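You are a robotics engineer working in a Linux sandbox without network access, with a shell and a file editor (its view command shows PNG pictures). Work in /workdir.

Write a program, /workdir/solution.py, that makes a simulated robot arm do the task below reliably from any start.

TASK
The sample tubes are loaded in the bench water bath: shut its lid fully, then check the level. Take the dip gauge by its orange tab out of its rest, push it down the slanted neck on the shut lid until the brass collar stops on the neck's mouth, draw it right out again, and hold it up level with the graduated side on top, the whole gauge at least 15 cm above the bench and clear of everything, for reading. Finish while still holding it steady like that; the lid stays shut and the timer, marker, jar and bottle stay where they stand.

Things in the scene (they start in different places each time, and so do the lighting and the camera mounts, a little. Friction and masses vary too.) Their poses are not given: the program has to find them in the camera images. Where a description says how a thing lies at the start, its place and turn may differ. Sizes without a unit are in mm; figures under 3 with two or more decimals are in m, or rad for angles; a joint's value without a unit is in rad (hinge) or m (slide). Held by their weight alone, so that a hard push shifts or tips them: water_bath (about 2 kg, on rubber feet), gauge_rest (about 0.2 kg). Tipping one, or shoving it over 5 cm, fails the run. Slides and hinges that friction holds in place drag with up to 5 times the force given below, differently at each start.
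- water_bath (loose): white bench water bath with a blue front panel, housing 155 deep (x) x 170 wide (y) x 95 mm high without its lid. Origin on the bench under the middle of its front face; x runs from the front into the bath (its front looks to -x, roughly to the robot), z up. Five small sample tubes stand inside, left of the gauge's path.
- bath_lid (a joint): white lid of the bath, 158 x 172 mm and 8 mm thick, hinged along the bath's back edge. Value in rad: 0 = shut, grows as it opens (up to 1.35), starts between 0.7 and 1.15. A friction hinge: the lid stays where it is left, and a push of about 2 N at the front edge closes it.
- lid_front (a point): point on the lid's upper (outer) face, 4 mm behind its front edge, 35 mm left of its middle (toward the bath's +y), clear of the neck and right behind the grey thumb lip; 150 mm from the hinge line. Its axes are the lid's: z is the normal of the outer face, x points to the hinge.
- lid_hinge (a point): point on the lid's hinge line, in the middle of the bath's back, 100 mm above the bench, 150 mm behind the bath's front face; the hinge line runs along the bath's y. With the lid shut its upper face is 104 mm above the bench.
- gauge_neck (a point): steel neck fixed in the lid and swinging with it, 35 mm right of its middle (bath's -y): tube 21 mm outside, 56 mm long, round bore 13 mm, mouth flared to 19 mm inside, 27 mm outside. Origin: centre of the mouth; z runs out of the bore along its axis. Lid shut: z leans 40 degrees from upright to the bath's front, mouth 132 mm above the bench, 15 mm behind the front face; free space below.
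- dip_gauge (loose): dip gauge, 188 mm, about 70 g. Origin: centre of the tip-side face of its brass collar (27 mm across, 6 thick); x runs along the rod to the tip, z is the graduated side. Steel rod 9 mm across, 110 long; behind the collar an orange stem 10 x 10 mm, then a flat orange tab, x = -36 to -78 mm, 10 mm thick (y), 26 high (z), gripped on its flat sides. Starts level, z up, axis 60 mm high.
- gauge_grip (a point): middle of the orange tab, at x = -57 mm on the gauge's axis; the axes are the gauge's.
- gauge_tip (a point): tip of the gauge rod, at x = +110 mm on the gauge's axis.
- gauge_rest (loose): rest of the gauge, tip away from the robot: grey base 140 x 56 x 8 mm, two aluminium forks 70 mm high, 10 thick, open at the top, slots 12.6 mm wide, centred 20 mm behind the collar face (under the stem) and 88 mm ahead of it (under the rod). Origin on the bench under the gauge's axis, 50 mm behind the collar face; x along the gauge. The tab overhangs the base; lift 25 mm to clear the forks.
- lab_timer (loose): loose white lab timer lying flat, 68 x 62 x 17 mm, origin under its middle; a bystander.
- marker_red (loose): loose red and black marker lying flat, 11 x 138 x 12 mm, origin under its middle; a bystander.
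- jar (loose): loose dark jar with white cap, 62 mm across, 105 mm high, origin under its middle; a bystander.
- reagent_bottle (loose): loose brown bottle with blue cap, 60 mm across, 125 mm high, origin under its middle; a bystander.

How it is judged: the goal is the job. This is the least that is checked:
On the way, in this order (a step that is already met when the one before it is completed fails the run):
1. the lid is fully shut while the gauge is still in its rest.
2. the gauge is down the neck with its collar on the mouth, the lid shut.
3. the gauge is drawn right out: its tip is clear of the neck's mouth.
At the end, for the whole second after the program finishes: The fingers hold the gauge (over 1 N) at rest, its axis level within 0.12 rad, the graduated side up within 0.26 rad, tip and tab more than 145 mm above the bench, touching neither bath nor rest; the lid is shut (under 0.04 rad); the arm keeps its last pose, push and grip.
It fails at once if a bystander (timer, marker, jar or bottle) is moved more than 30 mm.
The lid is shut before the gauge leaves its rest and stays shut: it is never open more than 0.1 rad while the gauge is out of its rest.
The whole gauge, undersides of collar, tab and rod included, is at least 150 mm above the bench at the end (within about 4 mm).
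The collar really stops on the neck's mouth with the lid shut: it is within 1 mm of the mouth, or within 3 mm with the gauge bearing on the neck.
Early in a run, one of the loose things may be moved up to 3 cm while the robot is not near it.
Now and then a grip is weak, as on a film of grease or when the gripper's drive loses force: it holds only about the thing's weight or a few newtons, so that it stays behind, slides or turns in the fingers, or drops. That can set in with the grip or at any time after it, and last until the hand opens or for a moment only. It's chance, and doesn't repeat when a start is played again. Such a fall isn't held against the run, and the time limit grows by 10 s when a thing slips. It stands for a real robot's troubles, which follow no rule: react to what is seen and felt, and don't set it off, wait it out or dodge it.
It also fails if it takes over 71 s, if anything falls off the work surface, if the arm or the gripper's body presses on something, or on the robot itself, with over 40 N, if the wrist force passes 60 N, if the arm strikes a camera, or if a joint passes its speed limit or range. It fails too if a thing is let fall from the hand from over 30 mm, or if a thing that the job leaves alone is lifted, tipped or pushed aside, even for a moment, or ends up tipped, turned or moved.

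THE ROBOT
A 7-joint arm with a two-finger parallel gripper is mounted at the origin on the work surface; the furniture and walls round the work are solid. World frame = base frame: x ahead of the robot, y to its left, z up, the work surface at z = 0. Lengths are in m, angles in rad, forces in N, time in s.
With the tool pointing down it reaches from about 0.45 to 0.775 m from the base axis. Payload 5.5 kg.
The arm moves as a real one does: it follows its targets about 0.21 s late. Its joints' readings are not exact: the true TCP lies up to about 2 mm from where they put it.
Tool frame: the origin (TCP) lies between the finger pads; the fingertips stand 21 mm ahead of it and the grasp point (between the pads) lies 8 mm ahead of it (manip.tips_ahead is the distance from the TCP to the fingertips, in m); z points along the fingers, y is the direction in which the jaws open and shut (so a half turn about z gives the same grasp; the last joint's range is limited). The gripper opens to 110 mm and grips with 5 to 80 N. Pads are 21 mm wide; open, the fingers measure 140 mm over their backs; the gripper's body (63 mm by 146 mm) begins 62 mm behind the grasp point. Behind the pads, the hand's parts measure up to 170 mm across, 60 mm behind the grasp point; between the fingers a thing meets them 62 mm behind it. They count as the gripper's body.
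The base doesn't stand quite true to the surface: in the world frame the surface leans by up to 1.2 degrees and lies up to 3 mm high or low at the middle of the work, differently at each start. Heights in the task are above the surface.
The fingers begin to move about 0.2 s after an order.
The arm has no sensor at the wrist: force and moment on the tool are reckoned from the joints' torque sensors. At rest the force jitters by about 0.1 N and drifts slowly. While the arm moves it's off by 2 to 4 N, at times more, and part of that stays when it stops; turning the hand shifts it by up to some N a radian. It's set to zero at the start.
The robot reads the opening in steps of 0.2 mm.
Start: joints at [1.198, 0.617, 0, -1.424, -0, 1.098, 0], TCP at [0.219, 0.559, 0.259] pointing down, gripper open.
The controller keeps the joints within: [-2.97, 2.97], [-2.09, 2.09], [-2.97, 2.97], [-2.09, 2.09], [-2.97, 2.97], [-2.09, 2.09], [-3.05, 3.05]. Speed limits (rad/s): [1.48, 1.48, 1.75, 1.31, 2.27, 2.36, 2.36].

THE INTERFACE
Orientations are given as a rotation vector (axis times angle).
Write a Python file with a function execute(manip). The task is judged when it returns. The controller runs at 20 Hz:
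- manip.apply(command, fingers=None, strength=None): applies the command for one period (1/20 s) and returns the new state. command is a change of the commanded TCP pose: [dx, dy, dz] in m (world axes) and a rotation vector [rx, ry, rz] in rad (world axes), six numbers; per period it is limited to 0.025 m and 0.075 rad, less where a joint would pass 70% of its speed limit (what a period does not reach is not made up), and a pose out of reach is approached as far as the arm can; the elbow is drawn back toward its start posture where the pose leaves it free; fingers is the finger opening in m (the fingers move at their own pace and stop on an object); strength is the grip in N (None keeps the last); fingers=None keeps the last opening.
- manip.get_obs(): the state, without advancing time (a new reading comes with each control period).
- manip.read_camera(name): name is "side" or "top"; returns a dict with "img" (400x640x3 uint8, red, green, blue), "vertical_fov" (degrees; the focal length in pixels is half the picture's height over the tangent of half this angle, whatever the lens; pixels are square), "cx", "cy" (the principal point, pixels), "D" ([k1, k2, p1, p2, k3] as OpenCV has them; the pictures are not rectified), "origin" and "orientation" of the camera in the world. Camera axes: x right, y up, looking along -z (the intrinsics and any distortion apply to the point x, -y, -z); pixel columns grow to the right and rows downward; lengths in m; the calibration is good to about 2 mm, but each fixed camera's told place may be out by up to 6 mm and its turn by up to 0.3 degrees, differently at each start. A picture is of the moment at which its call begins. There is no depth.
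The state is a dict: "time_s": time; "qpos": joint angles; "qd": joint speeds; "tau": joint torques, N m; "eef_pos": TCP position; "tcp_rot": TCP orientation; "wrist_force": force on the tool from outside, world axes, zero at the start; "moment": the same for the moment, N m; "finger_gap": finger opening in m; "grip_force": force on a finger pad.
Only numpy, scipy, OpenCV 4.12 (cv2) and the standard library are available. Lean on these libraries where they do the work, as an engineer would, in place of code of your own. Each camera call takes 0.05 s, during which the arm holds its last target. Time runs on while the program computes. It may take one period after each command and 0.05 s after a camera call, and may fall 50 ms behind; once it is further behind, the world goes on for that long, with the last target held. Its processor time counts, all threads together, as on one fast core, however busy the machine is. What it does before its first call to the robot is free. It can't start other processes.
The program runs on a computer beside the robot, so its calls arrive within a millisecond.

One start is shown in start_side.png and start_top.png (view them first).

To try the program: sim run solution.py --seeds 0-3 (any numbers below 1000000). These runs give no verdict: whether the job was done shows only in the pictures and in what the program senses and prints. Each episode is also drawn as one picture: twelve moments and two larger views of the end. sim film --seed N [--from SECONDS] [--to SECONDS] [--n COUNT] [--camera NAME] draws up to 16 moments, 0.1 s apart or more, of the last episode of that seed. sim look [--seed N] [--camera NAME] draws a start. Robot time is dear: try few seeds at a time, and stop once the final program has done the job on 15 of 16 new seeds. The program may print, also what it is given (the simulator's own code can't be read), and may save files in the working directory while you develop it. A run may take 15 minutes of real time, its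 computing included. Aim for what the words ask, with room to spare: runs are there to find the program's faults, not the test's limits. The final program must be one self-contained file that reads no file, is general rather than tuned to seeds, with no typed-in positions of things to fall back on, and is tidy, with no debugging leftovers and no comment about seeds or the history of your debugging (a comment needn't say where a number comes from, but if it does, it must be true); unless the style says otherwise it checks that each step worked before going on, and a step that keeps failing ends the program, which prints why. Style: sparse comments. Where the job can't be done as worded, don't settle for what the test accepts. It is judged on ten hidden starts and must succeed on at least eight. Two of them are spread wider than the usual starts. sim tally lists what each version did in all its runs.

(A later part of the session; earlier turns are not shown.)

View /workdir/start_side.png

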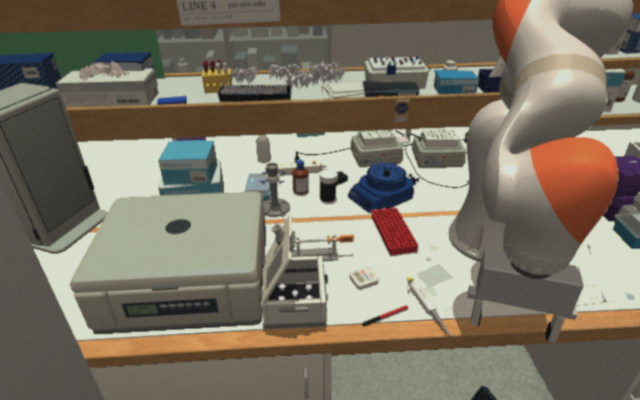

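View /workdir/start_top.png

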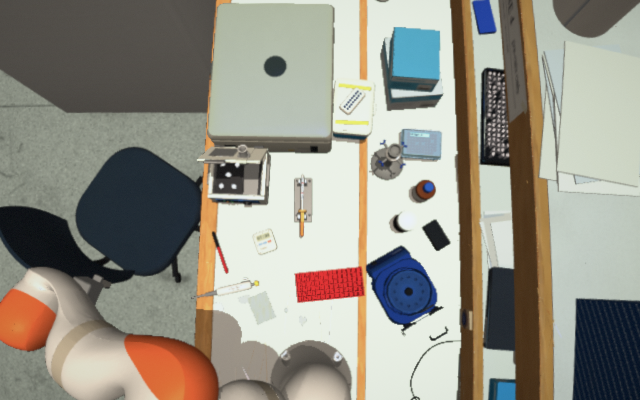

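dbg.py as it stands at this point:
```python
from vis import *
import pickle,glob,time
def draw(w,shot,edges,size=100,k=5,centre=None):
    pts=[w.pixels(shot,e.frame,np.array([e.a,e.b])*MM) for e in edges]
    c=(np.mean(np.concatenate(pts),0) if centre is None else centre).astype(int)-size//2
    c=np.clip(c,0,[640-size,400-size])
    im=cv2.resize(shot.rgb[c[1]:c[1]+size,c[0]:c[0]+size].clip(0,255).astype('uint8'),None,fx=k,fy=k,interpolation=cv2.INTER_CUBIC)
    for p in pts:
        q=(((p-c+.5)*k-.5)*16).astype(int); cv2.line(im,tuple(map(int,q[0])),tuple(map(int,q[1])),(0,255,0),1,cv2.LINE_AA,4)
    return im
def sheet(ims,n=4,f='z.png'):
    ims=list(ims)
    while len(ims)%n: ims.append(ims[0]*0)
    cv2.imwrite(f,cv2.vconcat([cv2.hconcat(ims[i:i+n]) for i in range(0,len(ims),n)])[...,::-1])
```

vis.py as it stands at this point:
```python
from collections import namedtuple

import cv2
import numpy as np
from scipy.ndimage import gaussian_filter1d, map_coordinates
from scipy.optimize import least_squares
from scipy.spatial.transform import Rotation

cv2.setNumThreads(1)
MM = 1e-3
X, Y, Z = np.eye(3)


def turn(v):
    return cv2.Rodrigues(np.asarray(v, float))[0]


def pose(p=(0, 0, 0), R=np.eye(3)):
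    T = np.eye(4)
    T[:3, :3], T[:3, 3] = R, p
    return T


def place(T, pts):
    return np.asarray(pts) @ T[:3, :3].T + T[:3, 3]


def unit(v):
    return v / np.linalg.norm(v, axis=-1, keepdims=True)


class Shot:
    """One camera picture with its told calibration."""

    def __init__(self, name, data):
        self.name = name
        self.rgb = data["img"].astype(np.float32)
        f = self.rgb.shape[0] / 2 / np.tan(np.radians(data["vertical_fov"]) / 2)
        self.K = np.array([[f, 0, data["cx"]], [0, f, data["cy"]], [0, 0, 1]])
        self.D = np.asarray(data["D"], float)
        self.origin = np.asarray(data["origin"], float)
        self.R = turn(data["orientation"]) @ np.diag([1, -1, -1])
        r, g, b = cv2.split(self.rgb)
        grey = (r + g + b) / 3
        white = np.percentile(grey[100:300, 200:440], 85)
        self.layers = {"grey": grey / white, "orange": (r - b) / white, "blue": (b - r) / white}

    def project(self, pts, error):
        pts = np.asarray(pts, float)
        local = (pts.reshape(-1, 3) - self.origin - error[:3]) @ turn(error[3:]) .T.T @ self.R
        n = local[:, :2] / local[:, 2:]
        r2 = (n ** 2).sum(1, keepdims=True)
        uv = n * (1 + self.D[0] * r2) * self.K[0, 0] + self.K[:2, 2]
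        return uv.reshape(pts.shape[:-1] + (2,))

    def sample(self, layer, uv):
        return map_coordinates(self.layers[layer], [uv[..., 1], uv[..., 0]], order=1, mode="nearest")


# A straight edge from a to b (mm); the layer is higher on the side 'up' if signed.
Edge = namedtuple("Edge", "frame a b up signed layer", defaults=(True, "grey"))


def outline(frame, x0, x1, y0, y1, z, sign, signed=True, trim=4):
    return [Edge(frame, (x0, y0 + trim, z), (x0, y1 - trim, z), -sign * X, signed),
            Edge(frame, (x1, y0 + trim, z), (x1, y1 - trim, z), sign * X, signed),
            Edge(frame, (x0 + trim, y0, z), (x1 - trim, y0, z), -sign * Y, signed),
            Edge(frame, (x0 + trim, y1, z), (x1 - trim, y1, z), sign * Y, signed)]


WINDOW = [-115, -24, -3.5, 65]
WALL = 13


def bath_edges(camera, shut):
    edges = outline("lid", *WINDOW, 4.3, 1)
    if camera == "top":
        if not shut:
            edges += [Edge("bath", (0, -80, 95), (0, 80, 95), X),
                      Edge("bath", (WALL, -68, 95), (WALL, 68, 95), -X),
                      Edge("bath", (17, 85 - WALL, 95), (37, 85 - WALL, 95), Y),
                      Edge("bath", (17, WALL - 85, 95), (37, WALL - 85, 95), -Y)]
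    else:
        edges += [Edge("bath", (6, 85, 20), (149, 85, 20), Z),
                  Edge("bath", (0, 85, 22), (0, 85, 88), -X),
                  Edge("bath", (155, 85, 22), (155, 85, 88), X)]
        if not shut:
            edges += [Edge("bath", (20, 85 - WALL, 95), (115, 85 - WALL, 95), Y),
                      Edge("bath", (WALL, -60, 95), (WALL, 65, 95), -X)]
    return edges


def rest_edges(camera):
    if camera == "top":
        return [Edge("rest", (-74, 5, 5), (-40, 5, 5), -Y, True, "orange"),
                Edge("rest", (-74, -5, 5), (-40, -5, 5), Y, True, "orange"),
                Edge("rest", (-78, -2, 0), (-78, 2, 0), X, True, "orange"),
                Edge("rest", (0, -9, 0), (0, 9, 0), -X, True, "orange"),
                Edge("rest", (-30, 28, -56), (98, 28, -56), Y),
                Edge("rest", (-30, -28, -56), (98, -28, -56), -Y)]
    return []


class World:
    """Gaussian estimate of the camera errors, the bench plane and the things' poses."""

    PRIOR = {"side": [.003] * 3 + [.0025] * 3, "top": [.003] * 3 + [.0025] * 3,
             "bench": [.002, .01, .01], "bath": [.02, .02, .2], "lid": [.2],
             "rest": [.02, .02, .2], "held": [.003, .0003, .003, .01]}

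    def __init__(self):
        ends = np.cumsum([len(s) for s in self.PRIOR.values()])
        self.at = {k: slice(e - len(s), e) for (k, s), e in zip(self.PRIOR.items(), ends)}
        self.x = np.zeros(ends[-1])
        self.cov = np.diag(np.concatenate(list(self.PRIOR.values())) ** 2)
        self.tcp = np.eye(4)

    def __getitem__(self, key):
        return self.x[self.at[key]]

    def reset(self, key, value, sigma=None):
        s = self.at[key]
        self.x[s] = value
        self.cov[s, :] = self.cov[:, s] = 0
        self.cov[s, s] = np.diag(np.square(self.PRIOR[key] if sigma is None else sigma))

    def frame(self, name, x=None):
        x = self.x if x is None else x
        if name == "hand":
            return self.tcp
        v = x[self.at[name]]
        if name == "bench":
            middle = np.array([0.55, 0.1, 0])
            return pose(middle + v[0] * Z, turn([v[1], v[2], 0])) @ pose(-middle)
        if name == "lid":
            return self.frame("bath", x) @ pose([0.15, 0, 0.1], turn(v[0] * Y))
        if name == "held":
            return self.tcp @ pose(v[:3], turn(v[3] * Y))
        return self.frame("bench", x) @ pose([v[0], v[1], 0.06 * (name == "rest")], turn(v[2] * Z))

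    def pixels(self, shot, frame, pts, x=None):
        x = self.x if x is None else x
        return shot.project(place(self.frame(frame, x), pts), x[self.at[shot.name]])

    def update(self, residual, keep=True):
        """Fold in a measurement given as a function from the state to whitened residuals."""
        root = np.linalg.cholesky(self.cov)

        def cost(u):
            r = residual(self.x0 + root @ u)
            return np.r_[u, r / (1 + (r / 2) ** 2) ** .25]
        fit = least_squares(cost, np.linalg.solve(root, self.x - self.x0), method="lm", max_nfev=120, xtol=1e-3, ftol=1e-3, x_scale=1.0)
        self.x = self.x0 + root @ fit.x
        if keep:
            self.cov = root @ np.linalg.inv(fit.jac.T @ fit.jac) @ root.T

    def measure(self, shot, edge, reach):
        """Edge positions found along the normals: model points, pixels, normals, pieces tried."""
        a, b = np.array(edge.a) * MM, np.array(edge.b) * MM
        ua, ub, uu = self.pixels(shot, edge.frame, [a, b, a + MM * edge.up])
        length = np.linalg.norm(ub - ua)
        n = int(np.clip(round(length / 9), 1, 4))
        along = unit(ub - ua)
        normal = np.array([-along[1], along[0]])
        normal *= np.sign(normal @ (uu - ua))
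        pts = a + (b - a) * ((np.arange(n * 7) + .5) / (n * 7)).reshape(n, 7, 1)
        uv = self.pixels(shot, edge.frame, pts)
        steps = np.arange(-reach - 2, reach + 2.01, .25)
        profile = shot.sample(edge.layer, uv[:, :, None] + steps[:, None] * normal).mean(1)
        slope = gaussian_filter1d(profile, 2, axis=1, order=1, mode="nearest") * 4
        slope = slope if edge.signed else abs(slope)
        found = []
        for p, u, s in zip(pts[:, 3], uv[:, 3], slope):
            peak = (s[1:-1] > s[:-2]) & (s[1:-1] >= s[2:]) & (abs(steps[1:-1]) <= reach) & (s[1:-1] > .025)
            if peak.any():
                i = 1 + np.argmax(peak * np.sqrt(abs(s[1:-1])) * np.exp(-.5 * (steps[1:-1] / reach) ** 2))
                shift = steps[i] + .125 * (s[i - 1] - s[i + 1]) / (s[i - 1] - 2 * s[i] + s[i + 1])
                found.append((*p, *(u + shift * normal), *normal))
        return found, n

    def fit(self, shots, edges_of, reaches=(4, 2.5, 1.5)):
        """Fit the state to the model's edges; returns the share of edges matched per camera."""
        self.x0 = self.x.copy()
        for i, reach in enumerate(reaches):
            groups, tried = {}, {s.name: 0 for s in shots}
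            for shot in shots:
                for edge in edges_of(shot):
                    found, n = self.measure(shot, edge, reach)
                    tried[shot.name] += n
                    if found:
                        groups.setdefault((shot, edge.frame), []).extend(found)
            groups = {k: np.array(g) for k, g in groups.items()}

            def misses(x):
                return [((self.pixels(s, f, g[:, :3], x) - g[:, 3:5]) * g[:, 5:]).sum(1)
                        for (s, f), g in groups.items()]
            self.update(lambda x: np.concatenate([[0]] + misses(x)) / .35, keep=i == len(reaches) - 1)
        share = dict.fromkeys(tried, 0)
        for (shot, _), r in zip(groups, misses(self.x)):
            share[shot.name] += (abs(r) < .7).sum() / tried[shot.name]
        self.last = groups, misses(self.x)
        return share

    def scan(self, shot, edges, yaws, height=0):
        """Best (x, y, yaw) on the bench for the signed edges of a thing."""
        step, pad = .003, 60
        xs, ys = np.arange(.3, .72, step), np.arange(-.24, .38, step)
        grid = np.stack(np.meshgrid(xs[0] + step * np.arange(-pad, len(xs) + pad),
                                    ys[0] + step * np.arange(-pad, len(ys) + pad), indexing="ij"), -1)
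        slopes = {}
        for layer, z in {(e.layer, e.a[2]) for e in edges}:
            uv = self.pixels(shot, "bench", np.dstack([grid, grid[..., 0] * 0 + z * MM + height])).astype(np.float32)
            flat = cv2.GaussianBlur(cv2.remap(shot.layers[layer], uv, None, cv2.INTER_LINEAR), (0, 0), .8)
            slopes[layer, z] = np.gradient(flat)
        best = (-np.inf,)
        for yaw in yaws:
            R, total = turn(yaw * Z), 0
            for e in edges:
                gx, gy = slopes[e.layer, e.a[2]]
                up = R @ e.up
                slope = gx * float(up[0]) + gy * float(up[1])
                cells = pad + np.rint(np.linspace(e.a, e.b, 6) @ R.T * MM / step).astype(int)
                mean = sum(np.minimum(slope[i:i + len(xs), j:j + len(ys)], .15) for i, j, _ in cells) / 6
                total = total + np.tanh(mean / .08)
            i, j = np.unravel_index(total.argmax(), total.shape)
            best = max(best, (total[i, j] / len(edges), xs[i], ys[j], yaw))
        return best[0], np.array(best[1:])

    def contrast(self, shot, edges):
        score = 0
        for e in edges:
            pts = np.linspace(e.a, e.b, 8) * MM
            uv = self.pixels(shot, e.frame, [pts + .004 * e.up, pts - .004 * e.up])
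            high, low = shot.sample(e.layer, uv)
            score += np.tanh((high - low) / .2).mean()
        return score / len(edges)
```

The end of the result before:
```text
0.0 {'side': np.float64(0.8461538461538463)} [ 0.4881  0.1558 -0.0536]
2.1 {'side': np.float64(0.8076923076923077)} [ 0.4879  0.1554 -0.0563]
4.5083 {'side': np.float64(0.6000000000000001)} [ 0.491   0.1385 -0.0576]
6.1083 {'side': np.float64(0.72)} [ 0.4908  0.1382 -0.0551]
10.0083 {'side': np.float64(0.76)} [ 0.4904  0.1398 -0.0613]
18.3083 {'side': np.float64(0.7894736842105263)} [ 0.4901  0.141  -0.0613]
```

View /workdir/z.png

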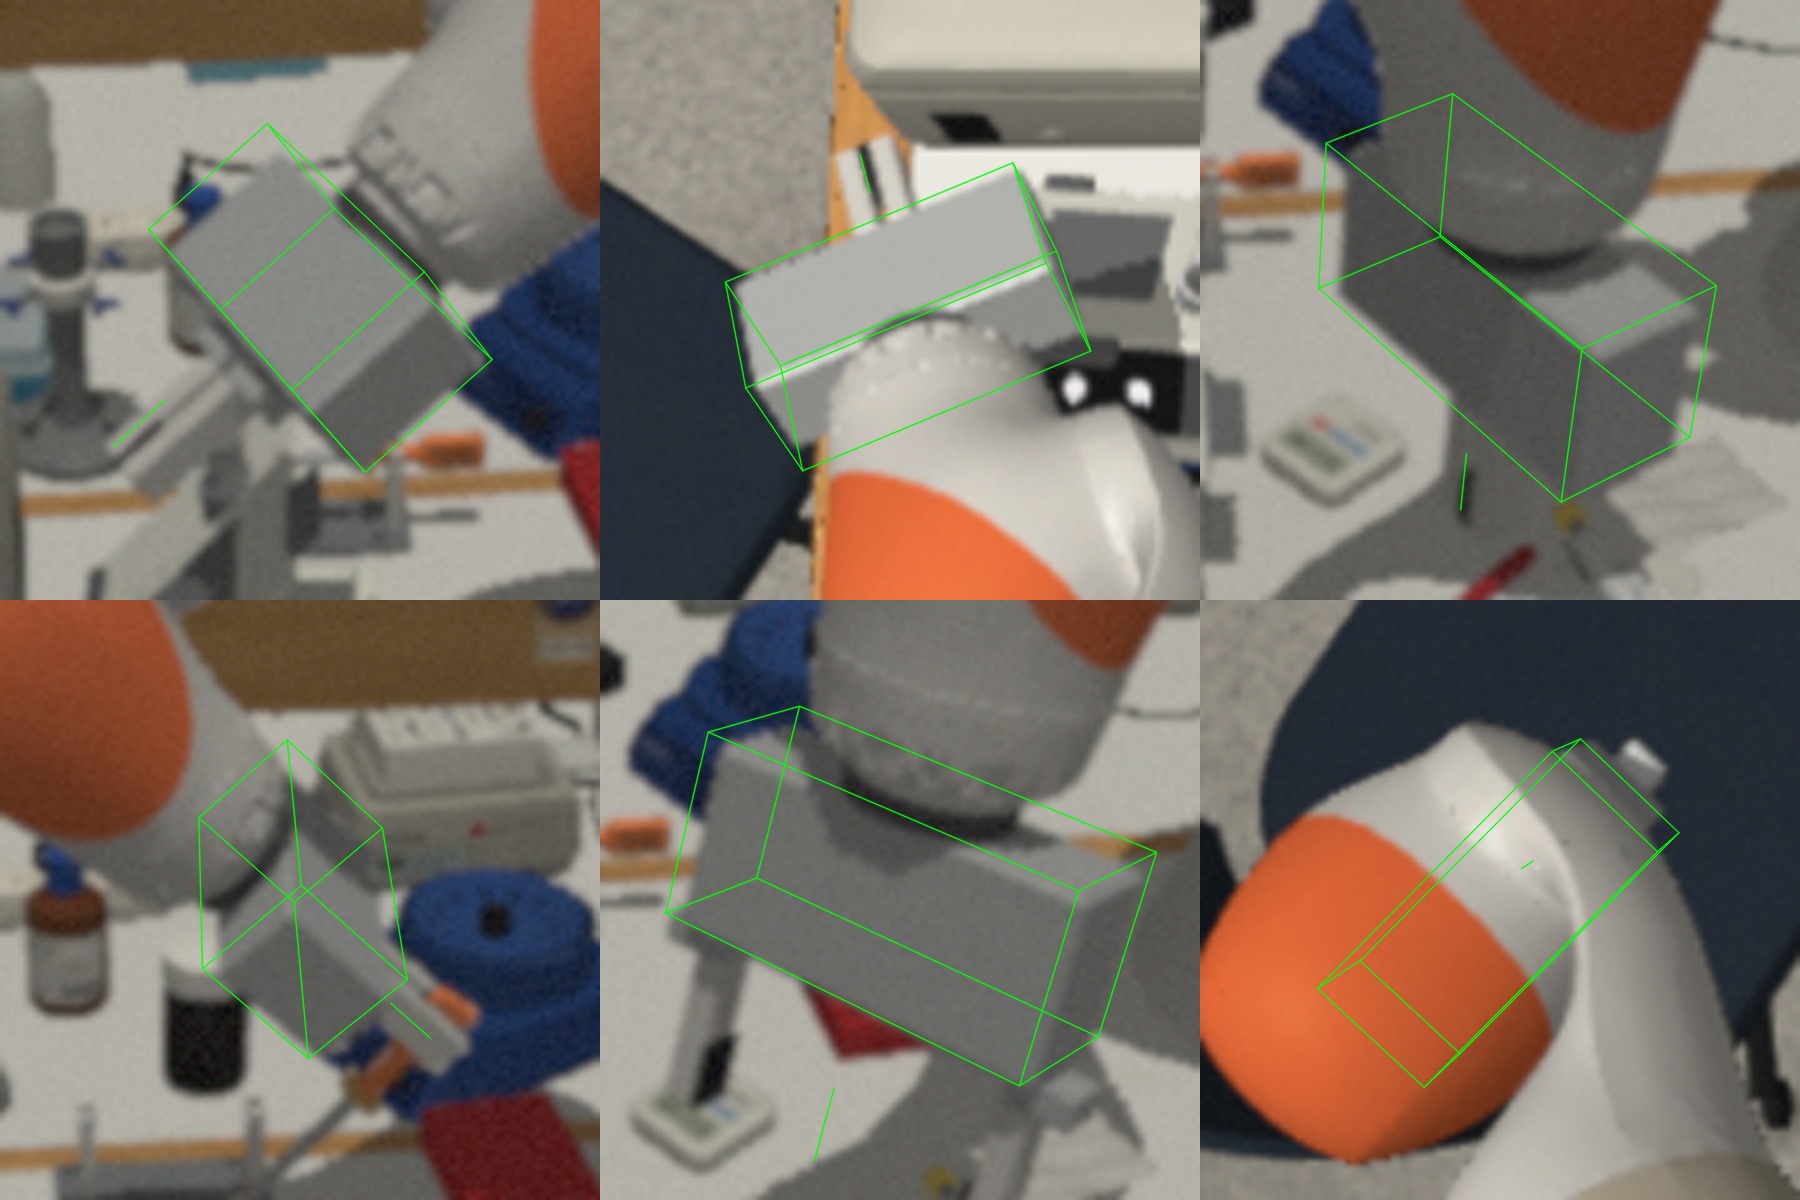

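```bash
cd /workdir; sed -n '1,/def look/p' ex1.py | sed "s/ex1/ex2/" > ex2.py; cat >> ex2.py <<'E'
def execute(m):
    a=Arm(m); a.look(); a.wait(.05,fingers=0,strength=40)
    for az,r,z,l in((.55,.66,.34,1.1),(0.05,.66,.34,1.1),(.25,.7,.36,1.57)):
        a.move(hand([r*np.cos(az),r*np.sin(az),z],az,l),v=.45,w=1.0,settle=.35); a.look()
E
cat vis.py ex2.py rec.py > r.py; sim run r.py --seeds 1-6 | grep -v drawn
cat > t4.py <<'E'
from dbg import *
ims=[]
for f in sorted(glob.glob('d/run_ex2*'))[:4]:
    log=pickle.load(open(f,'rb'));sh=[(Shot(e[1],e[2]),e[3]) for e in log if e[0]=='c'];w=World()
    for i in(3,5,7,2,4,6):
        s,o=sh[i];w.tcp=pose(o['eef_pos'],turn(o['tcp_rot']))
        ims.append(draw(w,s,[Edge('hand',(0,0,-60),(0,0,-59),X)],108,3))
sheet(ims,6)
E
python3 t4.py
```

View /workdir/z.png

```text
seed 1: ran (6.55 s)
  peaks (forces smoothed over 0.04 s; joint_speed as a share of its limit): {'wrist_N': 2.36, 'joint_speed': 0.53}
  printed:
    t 2.4 err [-0.6099  0.3796 -0.2022] F [-2.4  0.5 -3.4] q [ 0.66  0.37 -0.13 -2.02 -0.09 -0.35  0.12]
    t 3.9 err [-0.4336  1.6837  0.005 ] F [-4.1  1.9 -3.8] q [ 0.27  0.38 -0.26 -2.02 -0.18 -0.36  0.25]
    t 5.0 err [-0.038  -1.273  -0.2834] F [-2.9 -0.  -3.5] q [ 0.42  0.61 -0.21 -2.02 -0.   -1.04  0.12]
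    log /workdir/d/run_ex2_36216.pkl t 5.25
seed 2: ran (6.55 s)
  peaks (forces smoothed over 0.04 s; joint_speed as a share of its limit): {'wrist_N': 2.37, 'joint_speed': 0.53}
  printed:
    t 2.4 err [-0.6238  0.4069 -0.2036] F [-1.8 -0.7  0.5] q [ 0.66  0.37 -0.12 -2.02 -0.09 -0.35  0.12]
    t 3.9 err [-0.426   1.6741  0.0078] F [-1.6 -0.5  1.1] q [ 0.25  0.38 -0.24 -2.02 -0.17 -0.36  0.23]
    t 5.0 err [-0.0295 -1.2922 -0.2836] F [-0.9 -1.1 -1.3] q [ 0.41  0.61 -0.2  -2.02 -0.   -1.04  0.11]
    log /workdir/d/run_ex2_31919.pkl t 5.25
seed 3: ran (6.55 s)
  peaks (forces smoothed over 0.04 s; joint_speed as a share of its limit): {'wrist_N': 2.36, 'joint_speed': 0.53}
  printed:
    t 2.4 err [-0.6109  0.3786 -0.2038] F [-1.6 -0.9 -1. ] q [ 0.66  0.37 -0.13 -2.02 -0.09 -0.35  0.12]
    t 3.9 err [-0.4342  1.6833 -0.0043] F [-1.4 -0.7 -1.1] q [ 0.27  0.38 -0.26 -2.02 -0.18 -0.36  0.24]
    t 5.0 err [-0.0411 -1.2593 -0.283 ] F [-0.1 -2.1 -1.9] q [ 0.42  0.61 -0.21 -2.02 -0.   -1.04  0.12]
    log /workdir/d/run_ex2_31044.pkl t 5.25
seed 4: ran (6.55 s)
  peaks (forces smoothed over 0.04 s; joint_speed as a share of its limit): {'wrist_N': 2.37, 'joint_speed': 0.53}
  printed:
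    t 2.4 err [-0.6259  0.4021 -0.2062] F [-0.2  3.  -1.8] q [ 0.66  0.37 -0.12 -2.02 -0.09 -0.35  0.12]
    t 3.9 err [-0.4344  1.6783 -0.0021] F [ 0.8  4.1 -1.5] q [ 0.27  0.38 -0.25 -2.02 -0.18 -0.36  0.24]
    t 5.0 err [-0.0357 -1.2754 -0.2876] F [ 1.7  3.6 -3.6] q [ 0.43  0.61 -0.22 -2.02 -0.   -1.04  0.13]
    log /workdir/d/run_ex2_35733.pkl t 5.25
seed 5: ran (6.55 s)
  peaks (forces smoothed over 0.04 s; joint_speed as a share of its limit): {'wrist_N': 2.36, 'joint_speed': 0.53}
  printed:
    t 2.4 err [-0.6053  0.3718 -0.2033] F [-1.7 -2.   0.2] q [ 0.66  0.37 -0.13 -2.02 -0.09 -0.35  0.12]
    t 3.9 err [-0.4344  1.6817  0.0003] F [-2.3 -2.7 -0.3] q [ 0.26  0.38 -0.25 -2.02 -0.18 -0.36  0.24]
    t 5.0 err [-0.038  -1.2724 -0.2819] F [-2.2 -0.6 -1.4] q [ 0.42  0.61 -0.21 -2.02 -0.   -1.04  0.12]
    log /workdir/d/run_ex2_31528.pkl t 5.25
seed 6: ran (6.55 s)
  peaks (forces smoothed over 0.04 s; joint_speed as a share of its limit): {'wrist_N': 2.37, 'joint_speed': 0.53}
  printed:
    t 2.4 err [-0.6024  0.369  -0.2012] F [-0.8 -1.2  2.4] q [ 0.66  0.37 -0.13 -2.02 -0.09 -0.35  0.12]
    t 3.9 err [-0.4386  1.6888 -0.0002] F [ 0.1 -2.8  1.3] q [ 0.27  0.38 -0.25 -2.02 -0.18 -0.36  0.24]
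    t 5.0 err [-0.0458 -1.2473 -0.2837] F [-1.7 -2.5  3.6] q [ 0.41  0.61 -0.2  -2.02 -0.   -1.04  0.12]
    log /workdir/d/run_ex2_34361.pkl t 5.25
6 run
```

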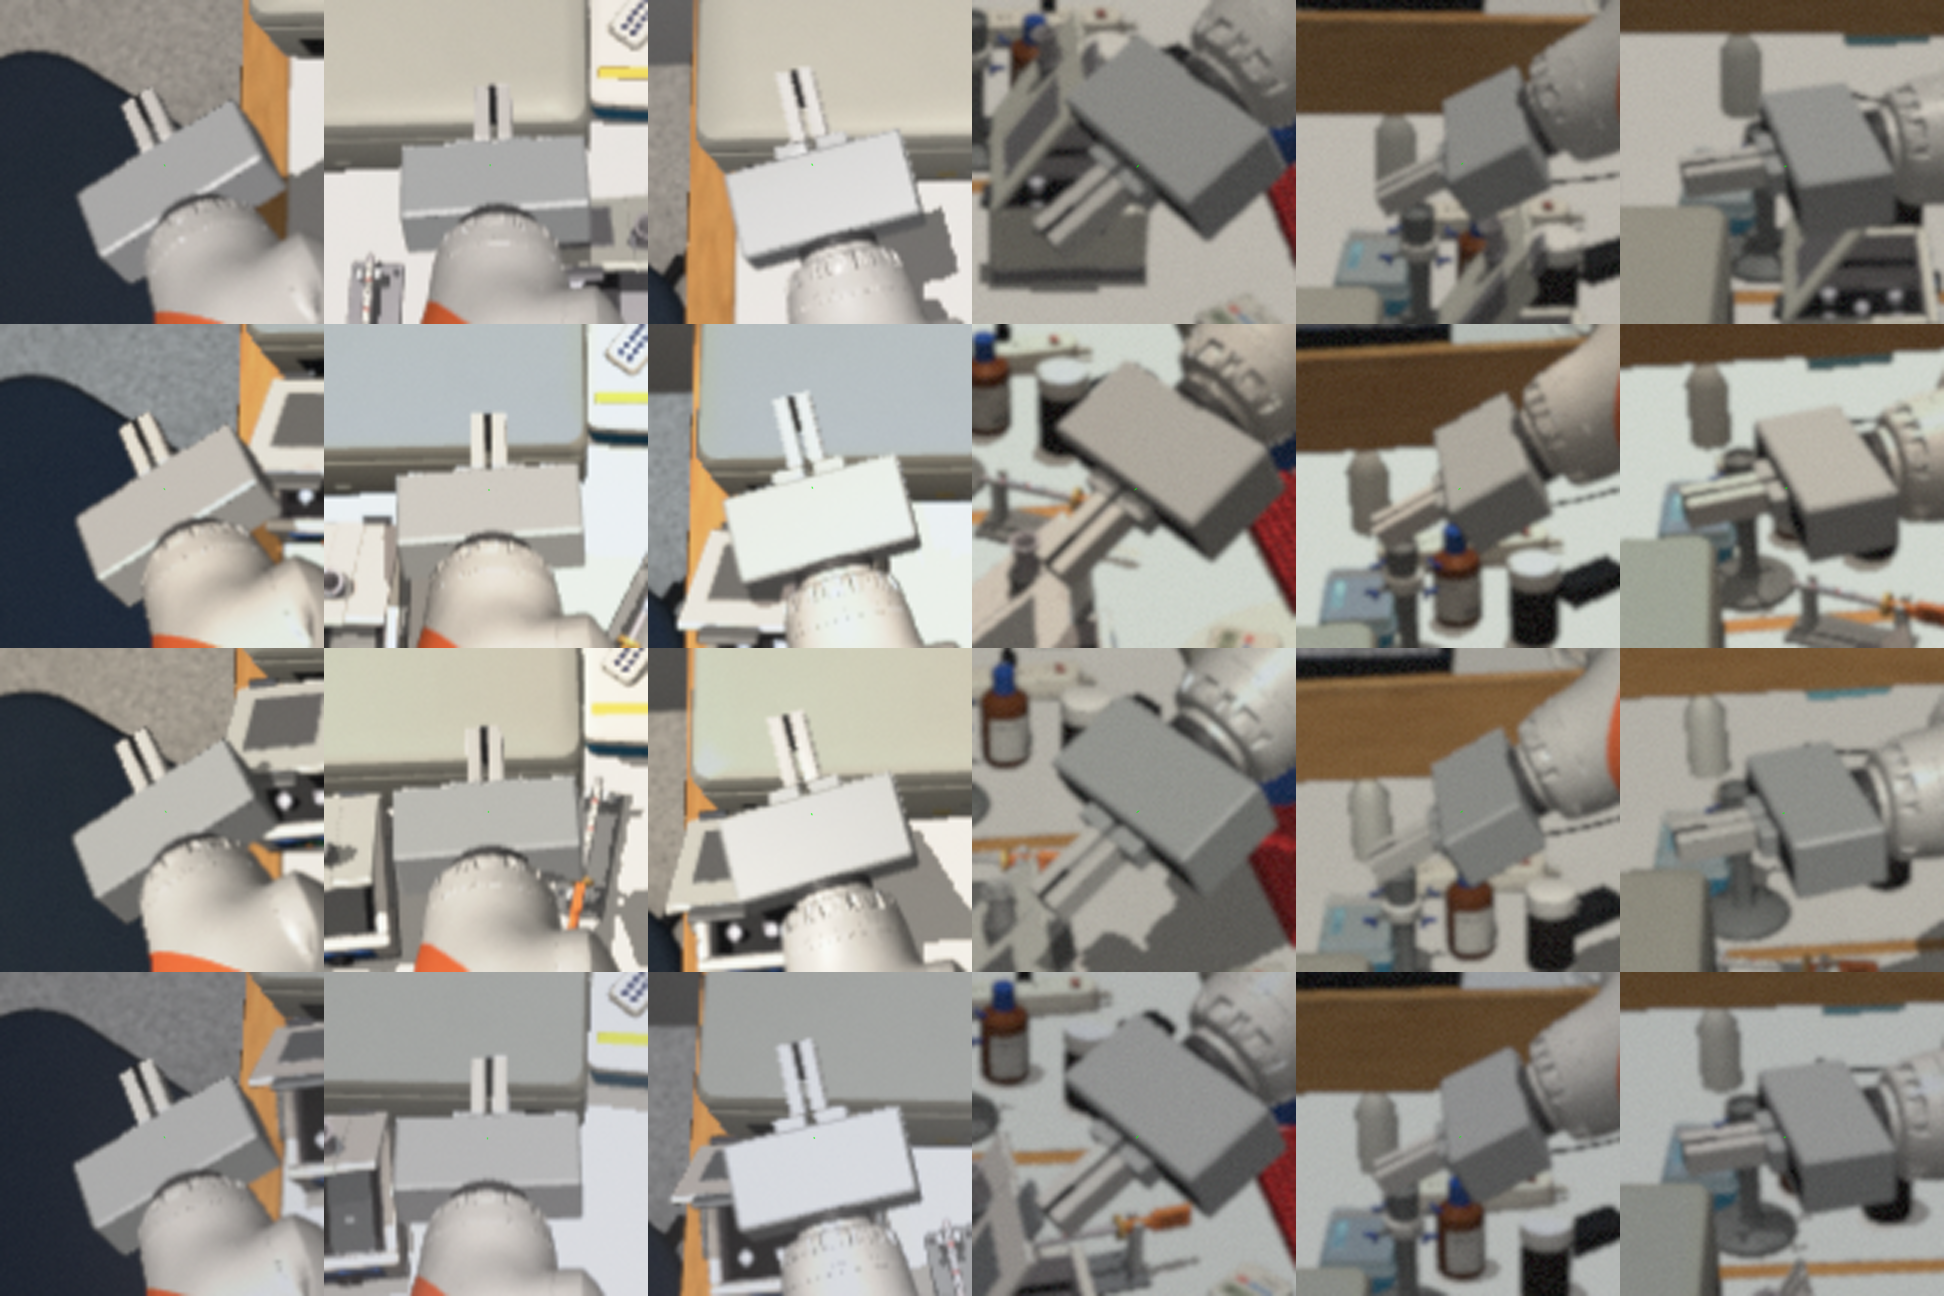

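```bash
cd /workdir; python3 - <<'E'
s=open('vis.py').read()
s=s.replace('''def rest_edges(camera):''','''def silhouette(world, shot, frame, corners, layer, signed, shortest=4):
    """The outline of a convex part as the camera sees it; the layer is higher inside."""
    corners = np.array(corners, float)
    uv = world.pixels(shot, frame, corners * MM)
    hull = cv2.convexHull(uv.astype(np.float32), returnPoints=False).ravel()
    edges = []
    for i, j in zip(hull, np.roll(hull, 1)):
        if np.linalg.norm(uv[i] - uv[j]) > shortest:
            a, b = corners[i], corners[j]
            edges.append(Edge(frame, .9 * a + .1 * b, .1 * a + .9 * b, unit(corners.mean(0) - a), signed, layer))
    return edges


HS = dict(a=29, b=73, z0=-54, z1=-126, c=3, c2=3, p=2.5, f=10.5, tip=21, o=13)


def hand_edges(world, shot):
    a, b, z0, z1, c, c2, p, f, tip, o = HS.values()
    body = [(sx * x, sy * y, z) for sx in (-1, 1) for sy in (-1, 1)
            for x, y, z in ((a, b - c, z0), (a - c, b, z0), (a, b - c, z1 + c2), (a - c, b, z1 + c2), (a - c2, b - c2, z1))]
    edges = silhouette(world, shot, "hand", body, "colour", False, 8)
    if shot.name == "top":
        edges += [Edge("hand", (-f, s * p, -4), (-f, s * p, 18), s * Y) for s in (-1, 1)]
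        edges += [Edge("hand", (-f, s * 5, tip), (-f, s * 11, tip), -Z, False, "colour") for s in (-1, 1)]
    else:
        edges += [Edge("hand", (c / 2 - a, b - c / 2, z0 - 6), (c / 2 - a, b - c / 2, z1 + 8), -X)]
    return edges


def rest_edges(camera):''')
s=s.replace('''        profile = shot.sample(edge.layer, uv[:, :, None] + steps[:, None] * normal).mean(1)
        slope = gaussian_filter1d(profile, 2, axis=1, order=1, mode="nearest") * 4
        slope = slope if edge.signed else abs(slope)
''','''        layers = "rgb" if edge.layer == "colour" else [edge.layer]
        profile = [shot.sample(k, uv[:, :, None] + steps[:, None] * normal).mean(1) for k in layers]
        slope = gaussian_filter1d(profile, 2, axis=2, order=1, mode="nearest") * 4
        slope = slope[0] if edge.signed else np.sqrt((slope ** 2).mean(0))
''')
s=s.replace('''"blue": (b - r) / white}''','''"blue": (b - r) / white,
                       "r": r / white, "g": g / white, "b": b / white}''')
open('vis.py','w').write(s)
E
cat > t5.py <<'E'
from dbg import *
import vis,sys
from multiprocessing import Pool
np.set_printoptions(precision=1,suppress=True,linewidth=200)
D=[]
for f in sorted(glob.glob('d/run_ex2*')):
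    log=pickle.load(open(f,'rb'));D.append([(Shot(e[1],e[2]),e[3]) for e in log if e[0]=='c'])
def one(sh,i,w=None):
    w=w or World(); o=sh[i][1];w.tcp=pose(o['eef_pos'],turn(o['tcp_rot']))
    q=w.fit([sh[i][0],sh[i+1][0]],lambda s:hand_edges(w,s),(5,3,1.5));return w,q
def cost(a):
    k,hs=a;vis.HS.update(hs);c=0;w=None
    for i in(2,4,6):
        w,q=one(D[k],i,w); r=np.concatenate(w.last[1]); c+=np.exp(-r**2/.3).sum()
    return c
if len(sys.argv)>1:
  with Pool(4) as P:
    hs=dict(HS);ev=lambda h:sum(P.map(cost,[(k,h) for k in range(len(D))]));best=ev(hs)
    for st in(2,1,1,.5):
        for key in('a','b','z1','z0','c','c2','p'):
            for d in(st,-st):
                h=dict(hs);h[key]+=d
                if h[key]==0: continue
                c=ev(h)
                if c>best: best,hs=c,h;break
        print(best,hs,flush=True)
    HS.update(hs)
ims=[]
for sh in D:
    for i in(2,4,6):
        w,q=one(sh,i); P=np.array([[.52,.1,.12]]);
        d=[(s.project(P,w[s.name])-s.project(P,np.zeros(6)))[0]*2.8 for s,_ in sh[:2]]
        print(i,{k:round(float(v),2) for k,v in q.items()},*d)
        ims+=[draw(w,s,hand_edges(w,s),108,3) for s,_ in sh[i:i+2]]
    print()
sheet(ims[:24],6)
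E
OMP_NUM_THREADS=1 python3 t5.py 1
```

View /workdir/z.png

```text
285.3437647162631 {'a': 27, 'b': 73, 'z0': -56, 'z1': -124, 'c': 1, 'c2': 1, 'p': 2.5, 'f': 10.5, 'tip': 21, 'o': 13}
307.4220216866328 {'a': 26, 'b': 73, 'z0': -56, 'z1': -125, 'c': 1, 'c2': 1, 'p': 3.5, 'f': 10.5, 'tip': 21, 'o': 13}
309.53938913165166 {'a': 26, 'b': 73, 'z0': -56, 'z1': -126, 'c': 1, 'c2': 1, 'p': 3.5, 'f': 10.5, 'tip': 21, 'o': 13}
315.558071834223 {'a': 25.5, 'b': 73, 'z0': -56, 'z1': -126, 'c': 1, 'c2': 1.5, 'p': 3.0, 'f': 10.5, 'tip': 21, 'o': 13}
2 {'side': 0.79, 'top': 0.78} [ 2.6 -0.6] [4.6 0.1]
4 {'side': 0.43, 'top': 0.61} [-0.6 -1.5] [ 5.  -1.4]
6 {'side': 0.56, 'top': 0.69} [ 2.  -0.2] [ 4.1 -0.3]

2 {'side': 0.74, 'top': 0.72} [ 1.4 -0. ] [ 2.9 -0.1]
4 {'side': 0.71, 'top': 0.72} [-1.6  4.1] [1.5 1.8]
6 {'side': 0.61, 'top': 0.75} [0.5 2.8] [1.7 0.7]

2 {'side': 0.37, 'top': 0.72} [0.  2.7] [-1.1 -5. ]
4 {'side': 0.43, 'top': 0.72} [-5.  10.4] [-0.7 -4.6]
6 {'side': 0.5, 'top': 0.69} [ 3.3 10.6] [-1.3 -5.5]

2 {'side': 0.53, 'top': 0.83} [1.8 1.7] [1.7 0.5]
4 {'side': 0.36, 'top': 0.72} [2.4 3.3] [ 2.7 -0.6]
6 {'side': 0.5, 'top': 0.81} [-0.2  2. ] [ 1.9 -0.1]

2 {'side': 0.68, 'top': 0.72} [-0.5  3.8] [1.4 4.6]
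4 {'side': 0.57, 'top': 0.89} [-1.   6.3] [0.7 5.2]
6 {'side': 0.67, 'top': 0.47} [-2.  6.] [0.5 4.3]

2 {'side': 0.68, 'top': 0.83} [2.3 0.3] [-5.2  4. ]
4 {'side': 0.64, 'top': 0.61} [0.7 2.4] [-5.3  4.8]
6 {'side': 0.67, 'top': 0.94} [1.1 1.7] [-5.9  4.7]
```

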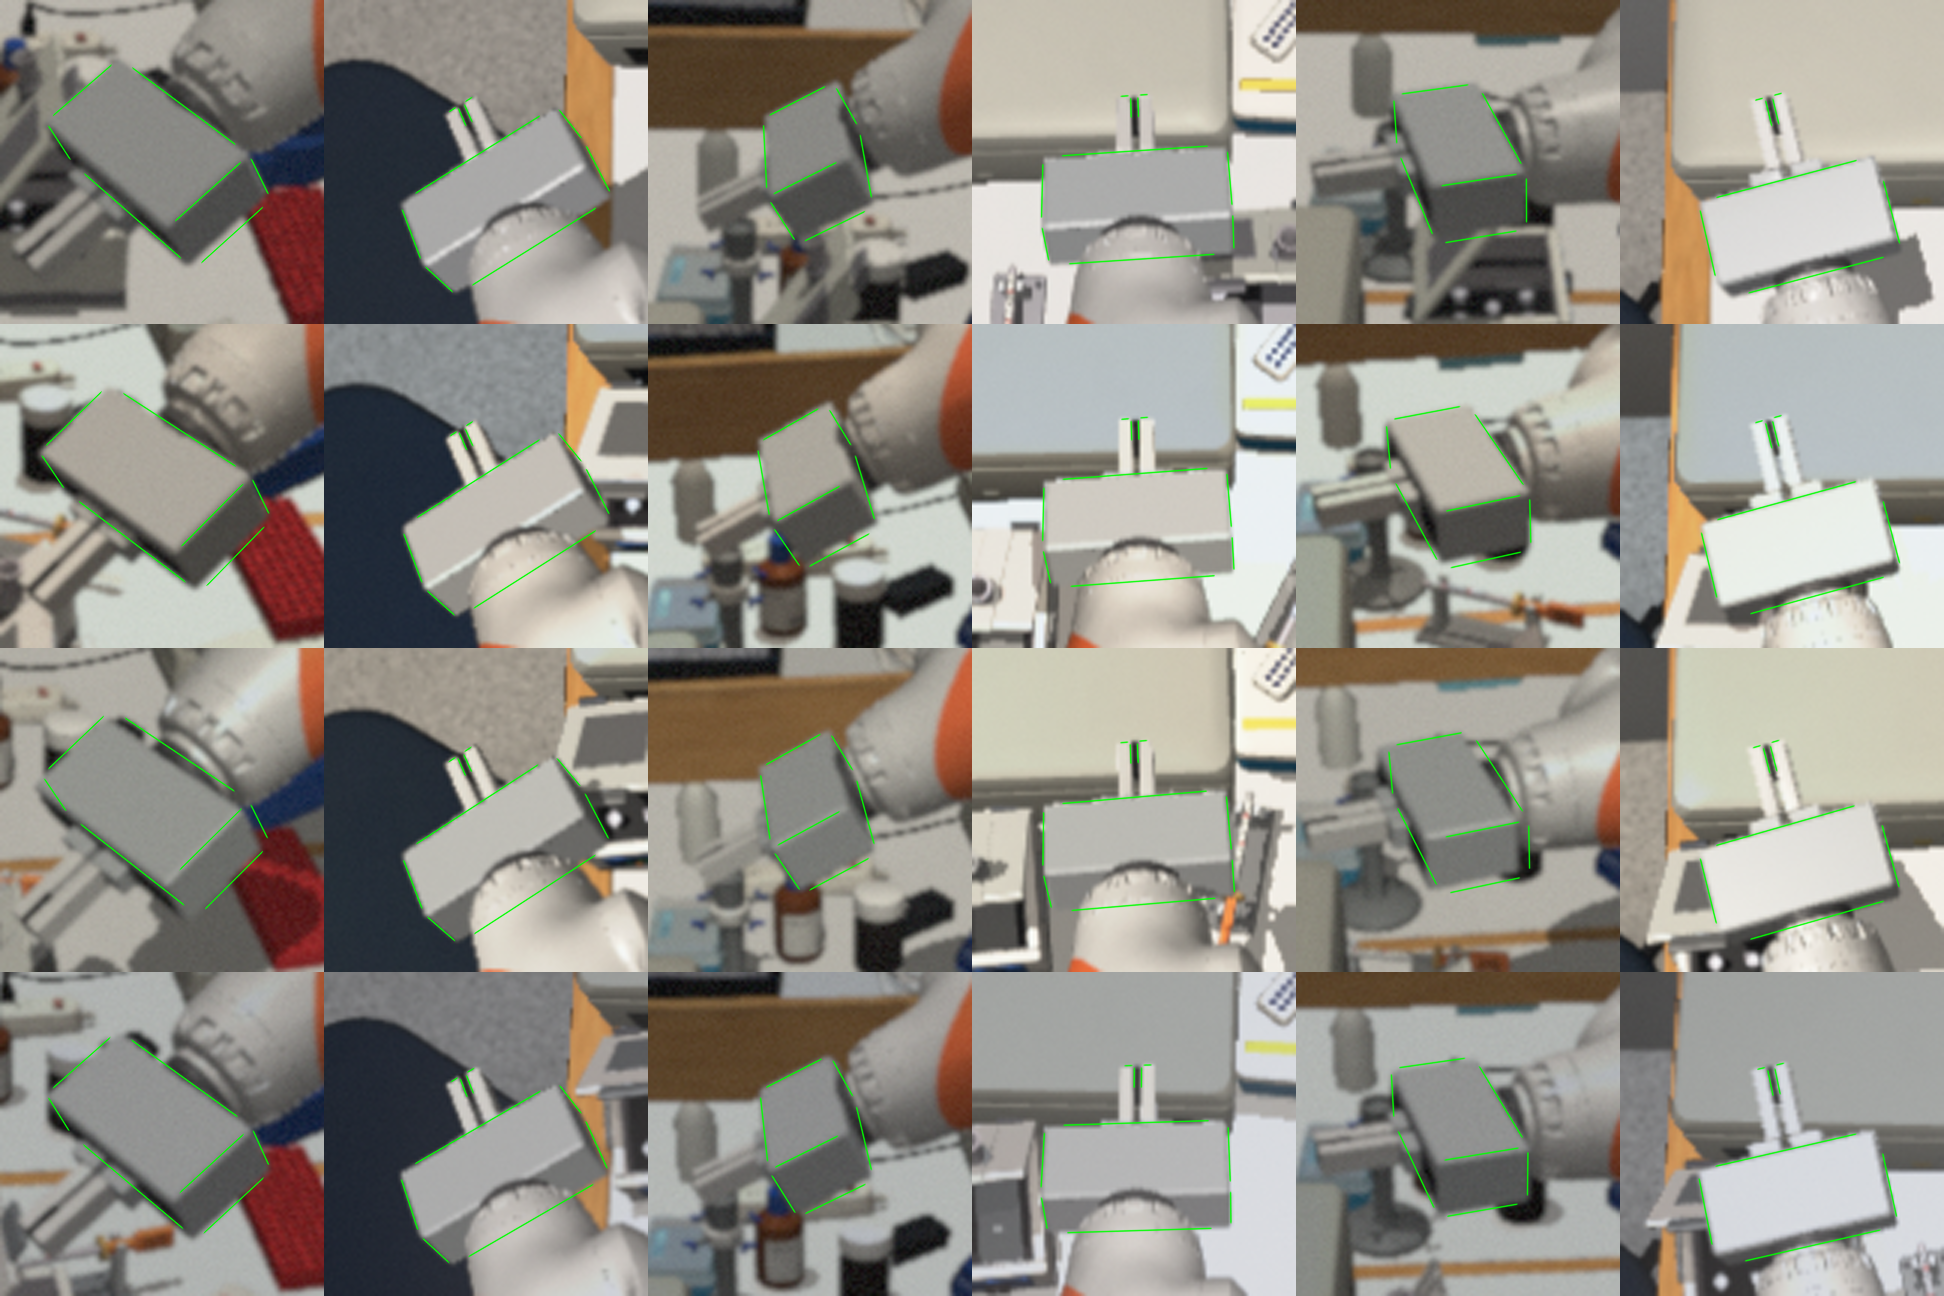

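```bash
cd /workdir; cat > t6.py <<'E'
from dbg import *
np.set_printoptions(precision=2,suppress=True,linewidth=200)
log=pickle.load(open('d/run_ex1_33885.pkl','rb'))
H=pose([-.057,0,0],turn((np.pi-.1)*Y))@pose([0,0,-.008]);F0=None
O=[e[3] for e in log if e[0]=='a']
Te=[pose(o['eef_pos'],turn(o['tcp_rot'])) for o in O if o['time_s']<38.7][-1]@np.linalg.inv(H); c=place(Te,[.02,0,0])
for o in O:
    t=o['time_s']
    if 31<t<42 and round(t*20)%4==0:
        T=pose(o['eef_pos'],turn(o['tcp_rot']));G=T@np.linalg.inv(H);wr=T[:3,3]-.263*T[:3,2]
        F=o['wrist_force'];M=o['moment']+np.cross(T[:3,3]-wr,F)
        if F0 is None:F0,M0=F,M
        r=c-wr;f=np.cross(M-M0,r)/(r@r)
        print('%.1f %6.1f'%(t,(np.linalg.inv(Te)@G)[0,3]*1e3-14),(F-F0)@G[:3,:3],(M-M0)@G[:3,:3],f@G[:3,:3],round((F-F0)@unit(r),1))
E
python3 t6.py
```

```text
31.0 -118.8 [0. 0. 0.] [0. 0. 0.] [0. 0. 0.] 0.0
31.2 -118.0 [0.13 0.12 0.07] [ 0.05 -0.08  0.02] [0.18 0.15 0.14] 0.0
31.4 -117.9 [0.37 0.16 0.16] [ 0.06 -0.19  0.03] [0.44 0.18 0.34] 0.1
31.6 -117.8 [0.04 0.   0.09] [ 0.01 -0.05  0.  ] [0.11 0.03 0.08] -0.0
31.8 -117.5 [-0.12  0.15  0.32] [0.06 0.02 0.01] [-0.04  0.15 -0.03] -0.3
32.0 -116.8 [0.26 0.62 0.84] [ 0.22 -0.17  0.04] [0.41 0.59 0.31] -0.5
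32.2 -115.9 [-0.1   0.44  0.19] [0.19 0.02 0.02] [-0.04  0.47 -0.03] -0.2
32.4 -114.7 [0.06 1.42 0.18] [ 0.61 -0.06  0.06] [0.13 1.55 0.1 ] -0.1
32.6 -113.2 [-0.12 -0.59 -0.35] [-0.23  0.03 -0.01] [-0.08 -0.57 -0.06] 0.2
32.8 -111.4 [-1.61  0.08 -0.22] [ 0.05  0.68 -0.07] [-1.63 -0.01 -1.22] -0.8
33.0 -109.4 [-1.85  0.61 -0.36] [ 0.28  0.78 -0.05] [-1.87  0.58 -1.38] -0.8
33.2 -107.1 [-0.62  0.7   0.21] [ 0.29  0.23 -0.  ] [-0.57  0.68 -0.42] -0.5
33.4 -104.7 [-0.17  1.07  0.53] [0.44 0.04 0.03] [-0.11  1.14 -0.08] -0.5
33.6 -102.0 [ 0.7   1.14 -0.77] [ 0.52 -0.3   0.07] [0.73 1.4  0.52] 1.0
33.8  -99.2 [-0.18  1.17  0.36] [ 0.51 -0.02  0.04] [0.04 1.33 0.03] -0.4
34.0  -96.1 [-0.66  0.21  0.67] [0.11 0.04 0.  ] [-0.09  0.28 -0.06] -0.9
34.2  -92.9 [-0.19  0.23  0.28] [ 0.14 -0.17  0.02] [0.44 0.39 0.3 ] -0.3
34.4  -89.6 [ 0.51 -0.3   2.23] [-0.16 -0.57  0.04] [ 1.47 -0.35  0.98] -1.6
34.6  -86.2 [-0.71  1.08  1.95] [ 0.45 -0.05  0.03] [0.14 1.21 0.09] -2.0
34.8  -82.6 [-1.08  0.52  2.58] [0.18 0.07 0.  ] [-0.19  0.47 -0.12] -2.8
35.0  -78.9 [0.48 1.42 1.37] [ 0.65 -0.58  0.11] [1.54 1.91 0.97] -0.9
35.2  -75.1 [-0.1   0.79  0.99] [ 0.39 -0.37  0.08] [0.99 1.19 0.6 ] -0.9
35.4  -71.2 [-0.06 -0.58  1.62] [-0.21 -0.42  0.05] [ 1.16 -0.49  0.7 ] -1.4
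35.6  -67.3 [-0.28  0.14  2.05] [ 0.09 -0.39  0.07] [1.07 0.37 0.63] -1.9
35.8  -63.4 [-2.17  0.01  1.33] [ 0.08  0.43 -0.02] [-1.21  0.19 -0.69] -2.2
36.0  -59.4 [-2.6   0.66  4.27] [ 0.25  0.5  -0.  ] [-1.41  0.71 -0.78] -5.0
36.2  -55.4 [-0.14  1.53  4.89] [ 0.62 -0.64  0.15] [1.84 2.02 0.99] -4.4
36.4  -51.3 [-0.79  1.1   2.73] [ 0.52 -0.31  0.1 ] [0.91 1.68 0.48] -2.8
36.6  -47.3 [-1.66  1.6   3.56] [ 0.72 -0.    0.07] [0.   2.23 0.  ] -3.9
36.8  -43.3 [-1.48  0.78  5.44] [ 0.32 -0.16  0.04] [0.46 1.02 0.23] -5.5
37.0  -39.4 [-0.09  1.38  4.76] [ 0.63 -0.78  0.12] [2.36 2.08 1.13] -4.3
37.2  -35.5 [-1.73 -0.52  6.31] [-0.24 -0.14 -0.01] [ 0.43 -0.75  0.2 ] -6.5
37.4  -31.6 [-0.91 -0.38  6.92] [-0.2  -0.55  0.03] [ 1.71 -0.59  0.77] -6.7
37.6  -27.9 [-0.55 -0.65  6.77] [-0.29 -0.74  0.03] [ 2.29 -0.85  1.  ] -6.4
37.8  -24.2 [-1.93  0.8   7.21] [ 0.35 -0.19  0.02] [0.59 1.13 0.25] -7.4
38.0  -20.7 [-1.98  1.03  7.33] [ 0.46 -0.2   0.02] [0.63 1.5  0.26] -7.5
38.2  -17.2 [-1.07 -0.95  9.17] [-0.44 -0.69  0.  ] [ 2.22 -1.39  0.88] -8.9
38.4  -14.7 [-1.12  0.23 10.17] [ 0.06 -0.72  0.03] [2.31 0.24 0.9 ] -9.9
38.6  -14.0 [-1.22  0.28  9.59] [ 0.09 -0.68  0.05] [2.19 0.34 0.84] -9.4
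39.0  -14.0 [1.85 0.73 9.35] [ 0.28 -2.    0.06] [6.44 0.97 2.49] -8.1
39.2  -15.8 [2.13 1.46 7.73] [ 0.64 -2.04  0.08] [6.56 2.15 2.57] -6.4
39.4  -20.1 [2.46 0.78 7.68] [ 0.32 -2.13  0.09] [6.79 1.14 2.77] -6.2
39.6  -26.8 [0.93 2.09 6.73] [ 0.87 -1.32  0.08] [4.12 2.83 1.78] -5.8
39.8  -35.3 [1.52 1.49 5.16] [ 0.65 -1.46  0.14] [4.45 2.17 2.07] -4.0
40.0  -45.4 [2.6  1.3  3.79] [ 0.57 -1.78  0.2 ] [5.26 1.98 2.65] -2.2
40.2  -56.6 [2.16 1.02 2.52] [ 0.47 -1.47  0.2 ] [4.22 1.64 2.3 ] -1.2
40.4  -68.4 [0.52 2.05 1.96] [ 0.89 -0.64  0.13] [1.75 2.66 1.03] -1.4
40.6  -80.4 [1.77 1.84 1.64] [ 0.78 -1.07  0.17] [2.83 2.36 1.79] -0.4
40.8  -92.2 [ 1.03  1.57 -0.07] [ 0.73 -0.63  0.1 ] [1.6  2.03 1.08] 0.6
41.0 -103.4 [ 0.86  0.05 -0.38] [ 0.04 -0.39  0.05] [0.95 0.19 0.68] 0.8
41.2 -113.5 [ 2.18  0.59 -0.09] [ 0.27 -0.99  0.14] [2.33 0.87 1.76] 1.4
41.4 -122.0 [1.07 1.7  0.12] [ 0.74 -0.49  0.11] [1.12 1.9  0.88] 0.6
41.6 -128.6 [ 1.29  1.18 -0.9 ] [ 0.56 -0.57  0.11] [1.27 1.46 1.03] 1.5
41.8 -132.9 [ 0.87  0.78 -0.41] [ 0.36 -0.4   0.08] [0.89 0.94 0.74] 0.9
```

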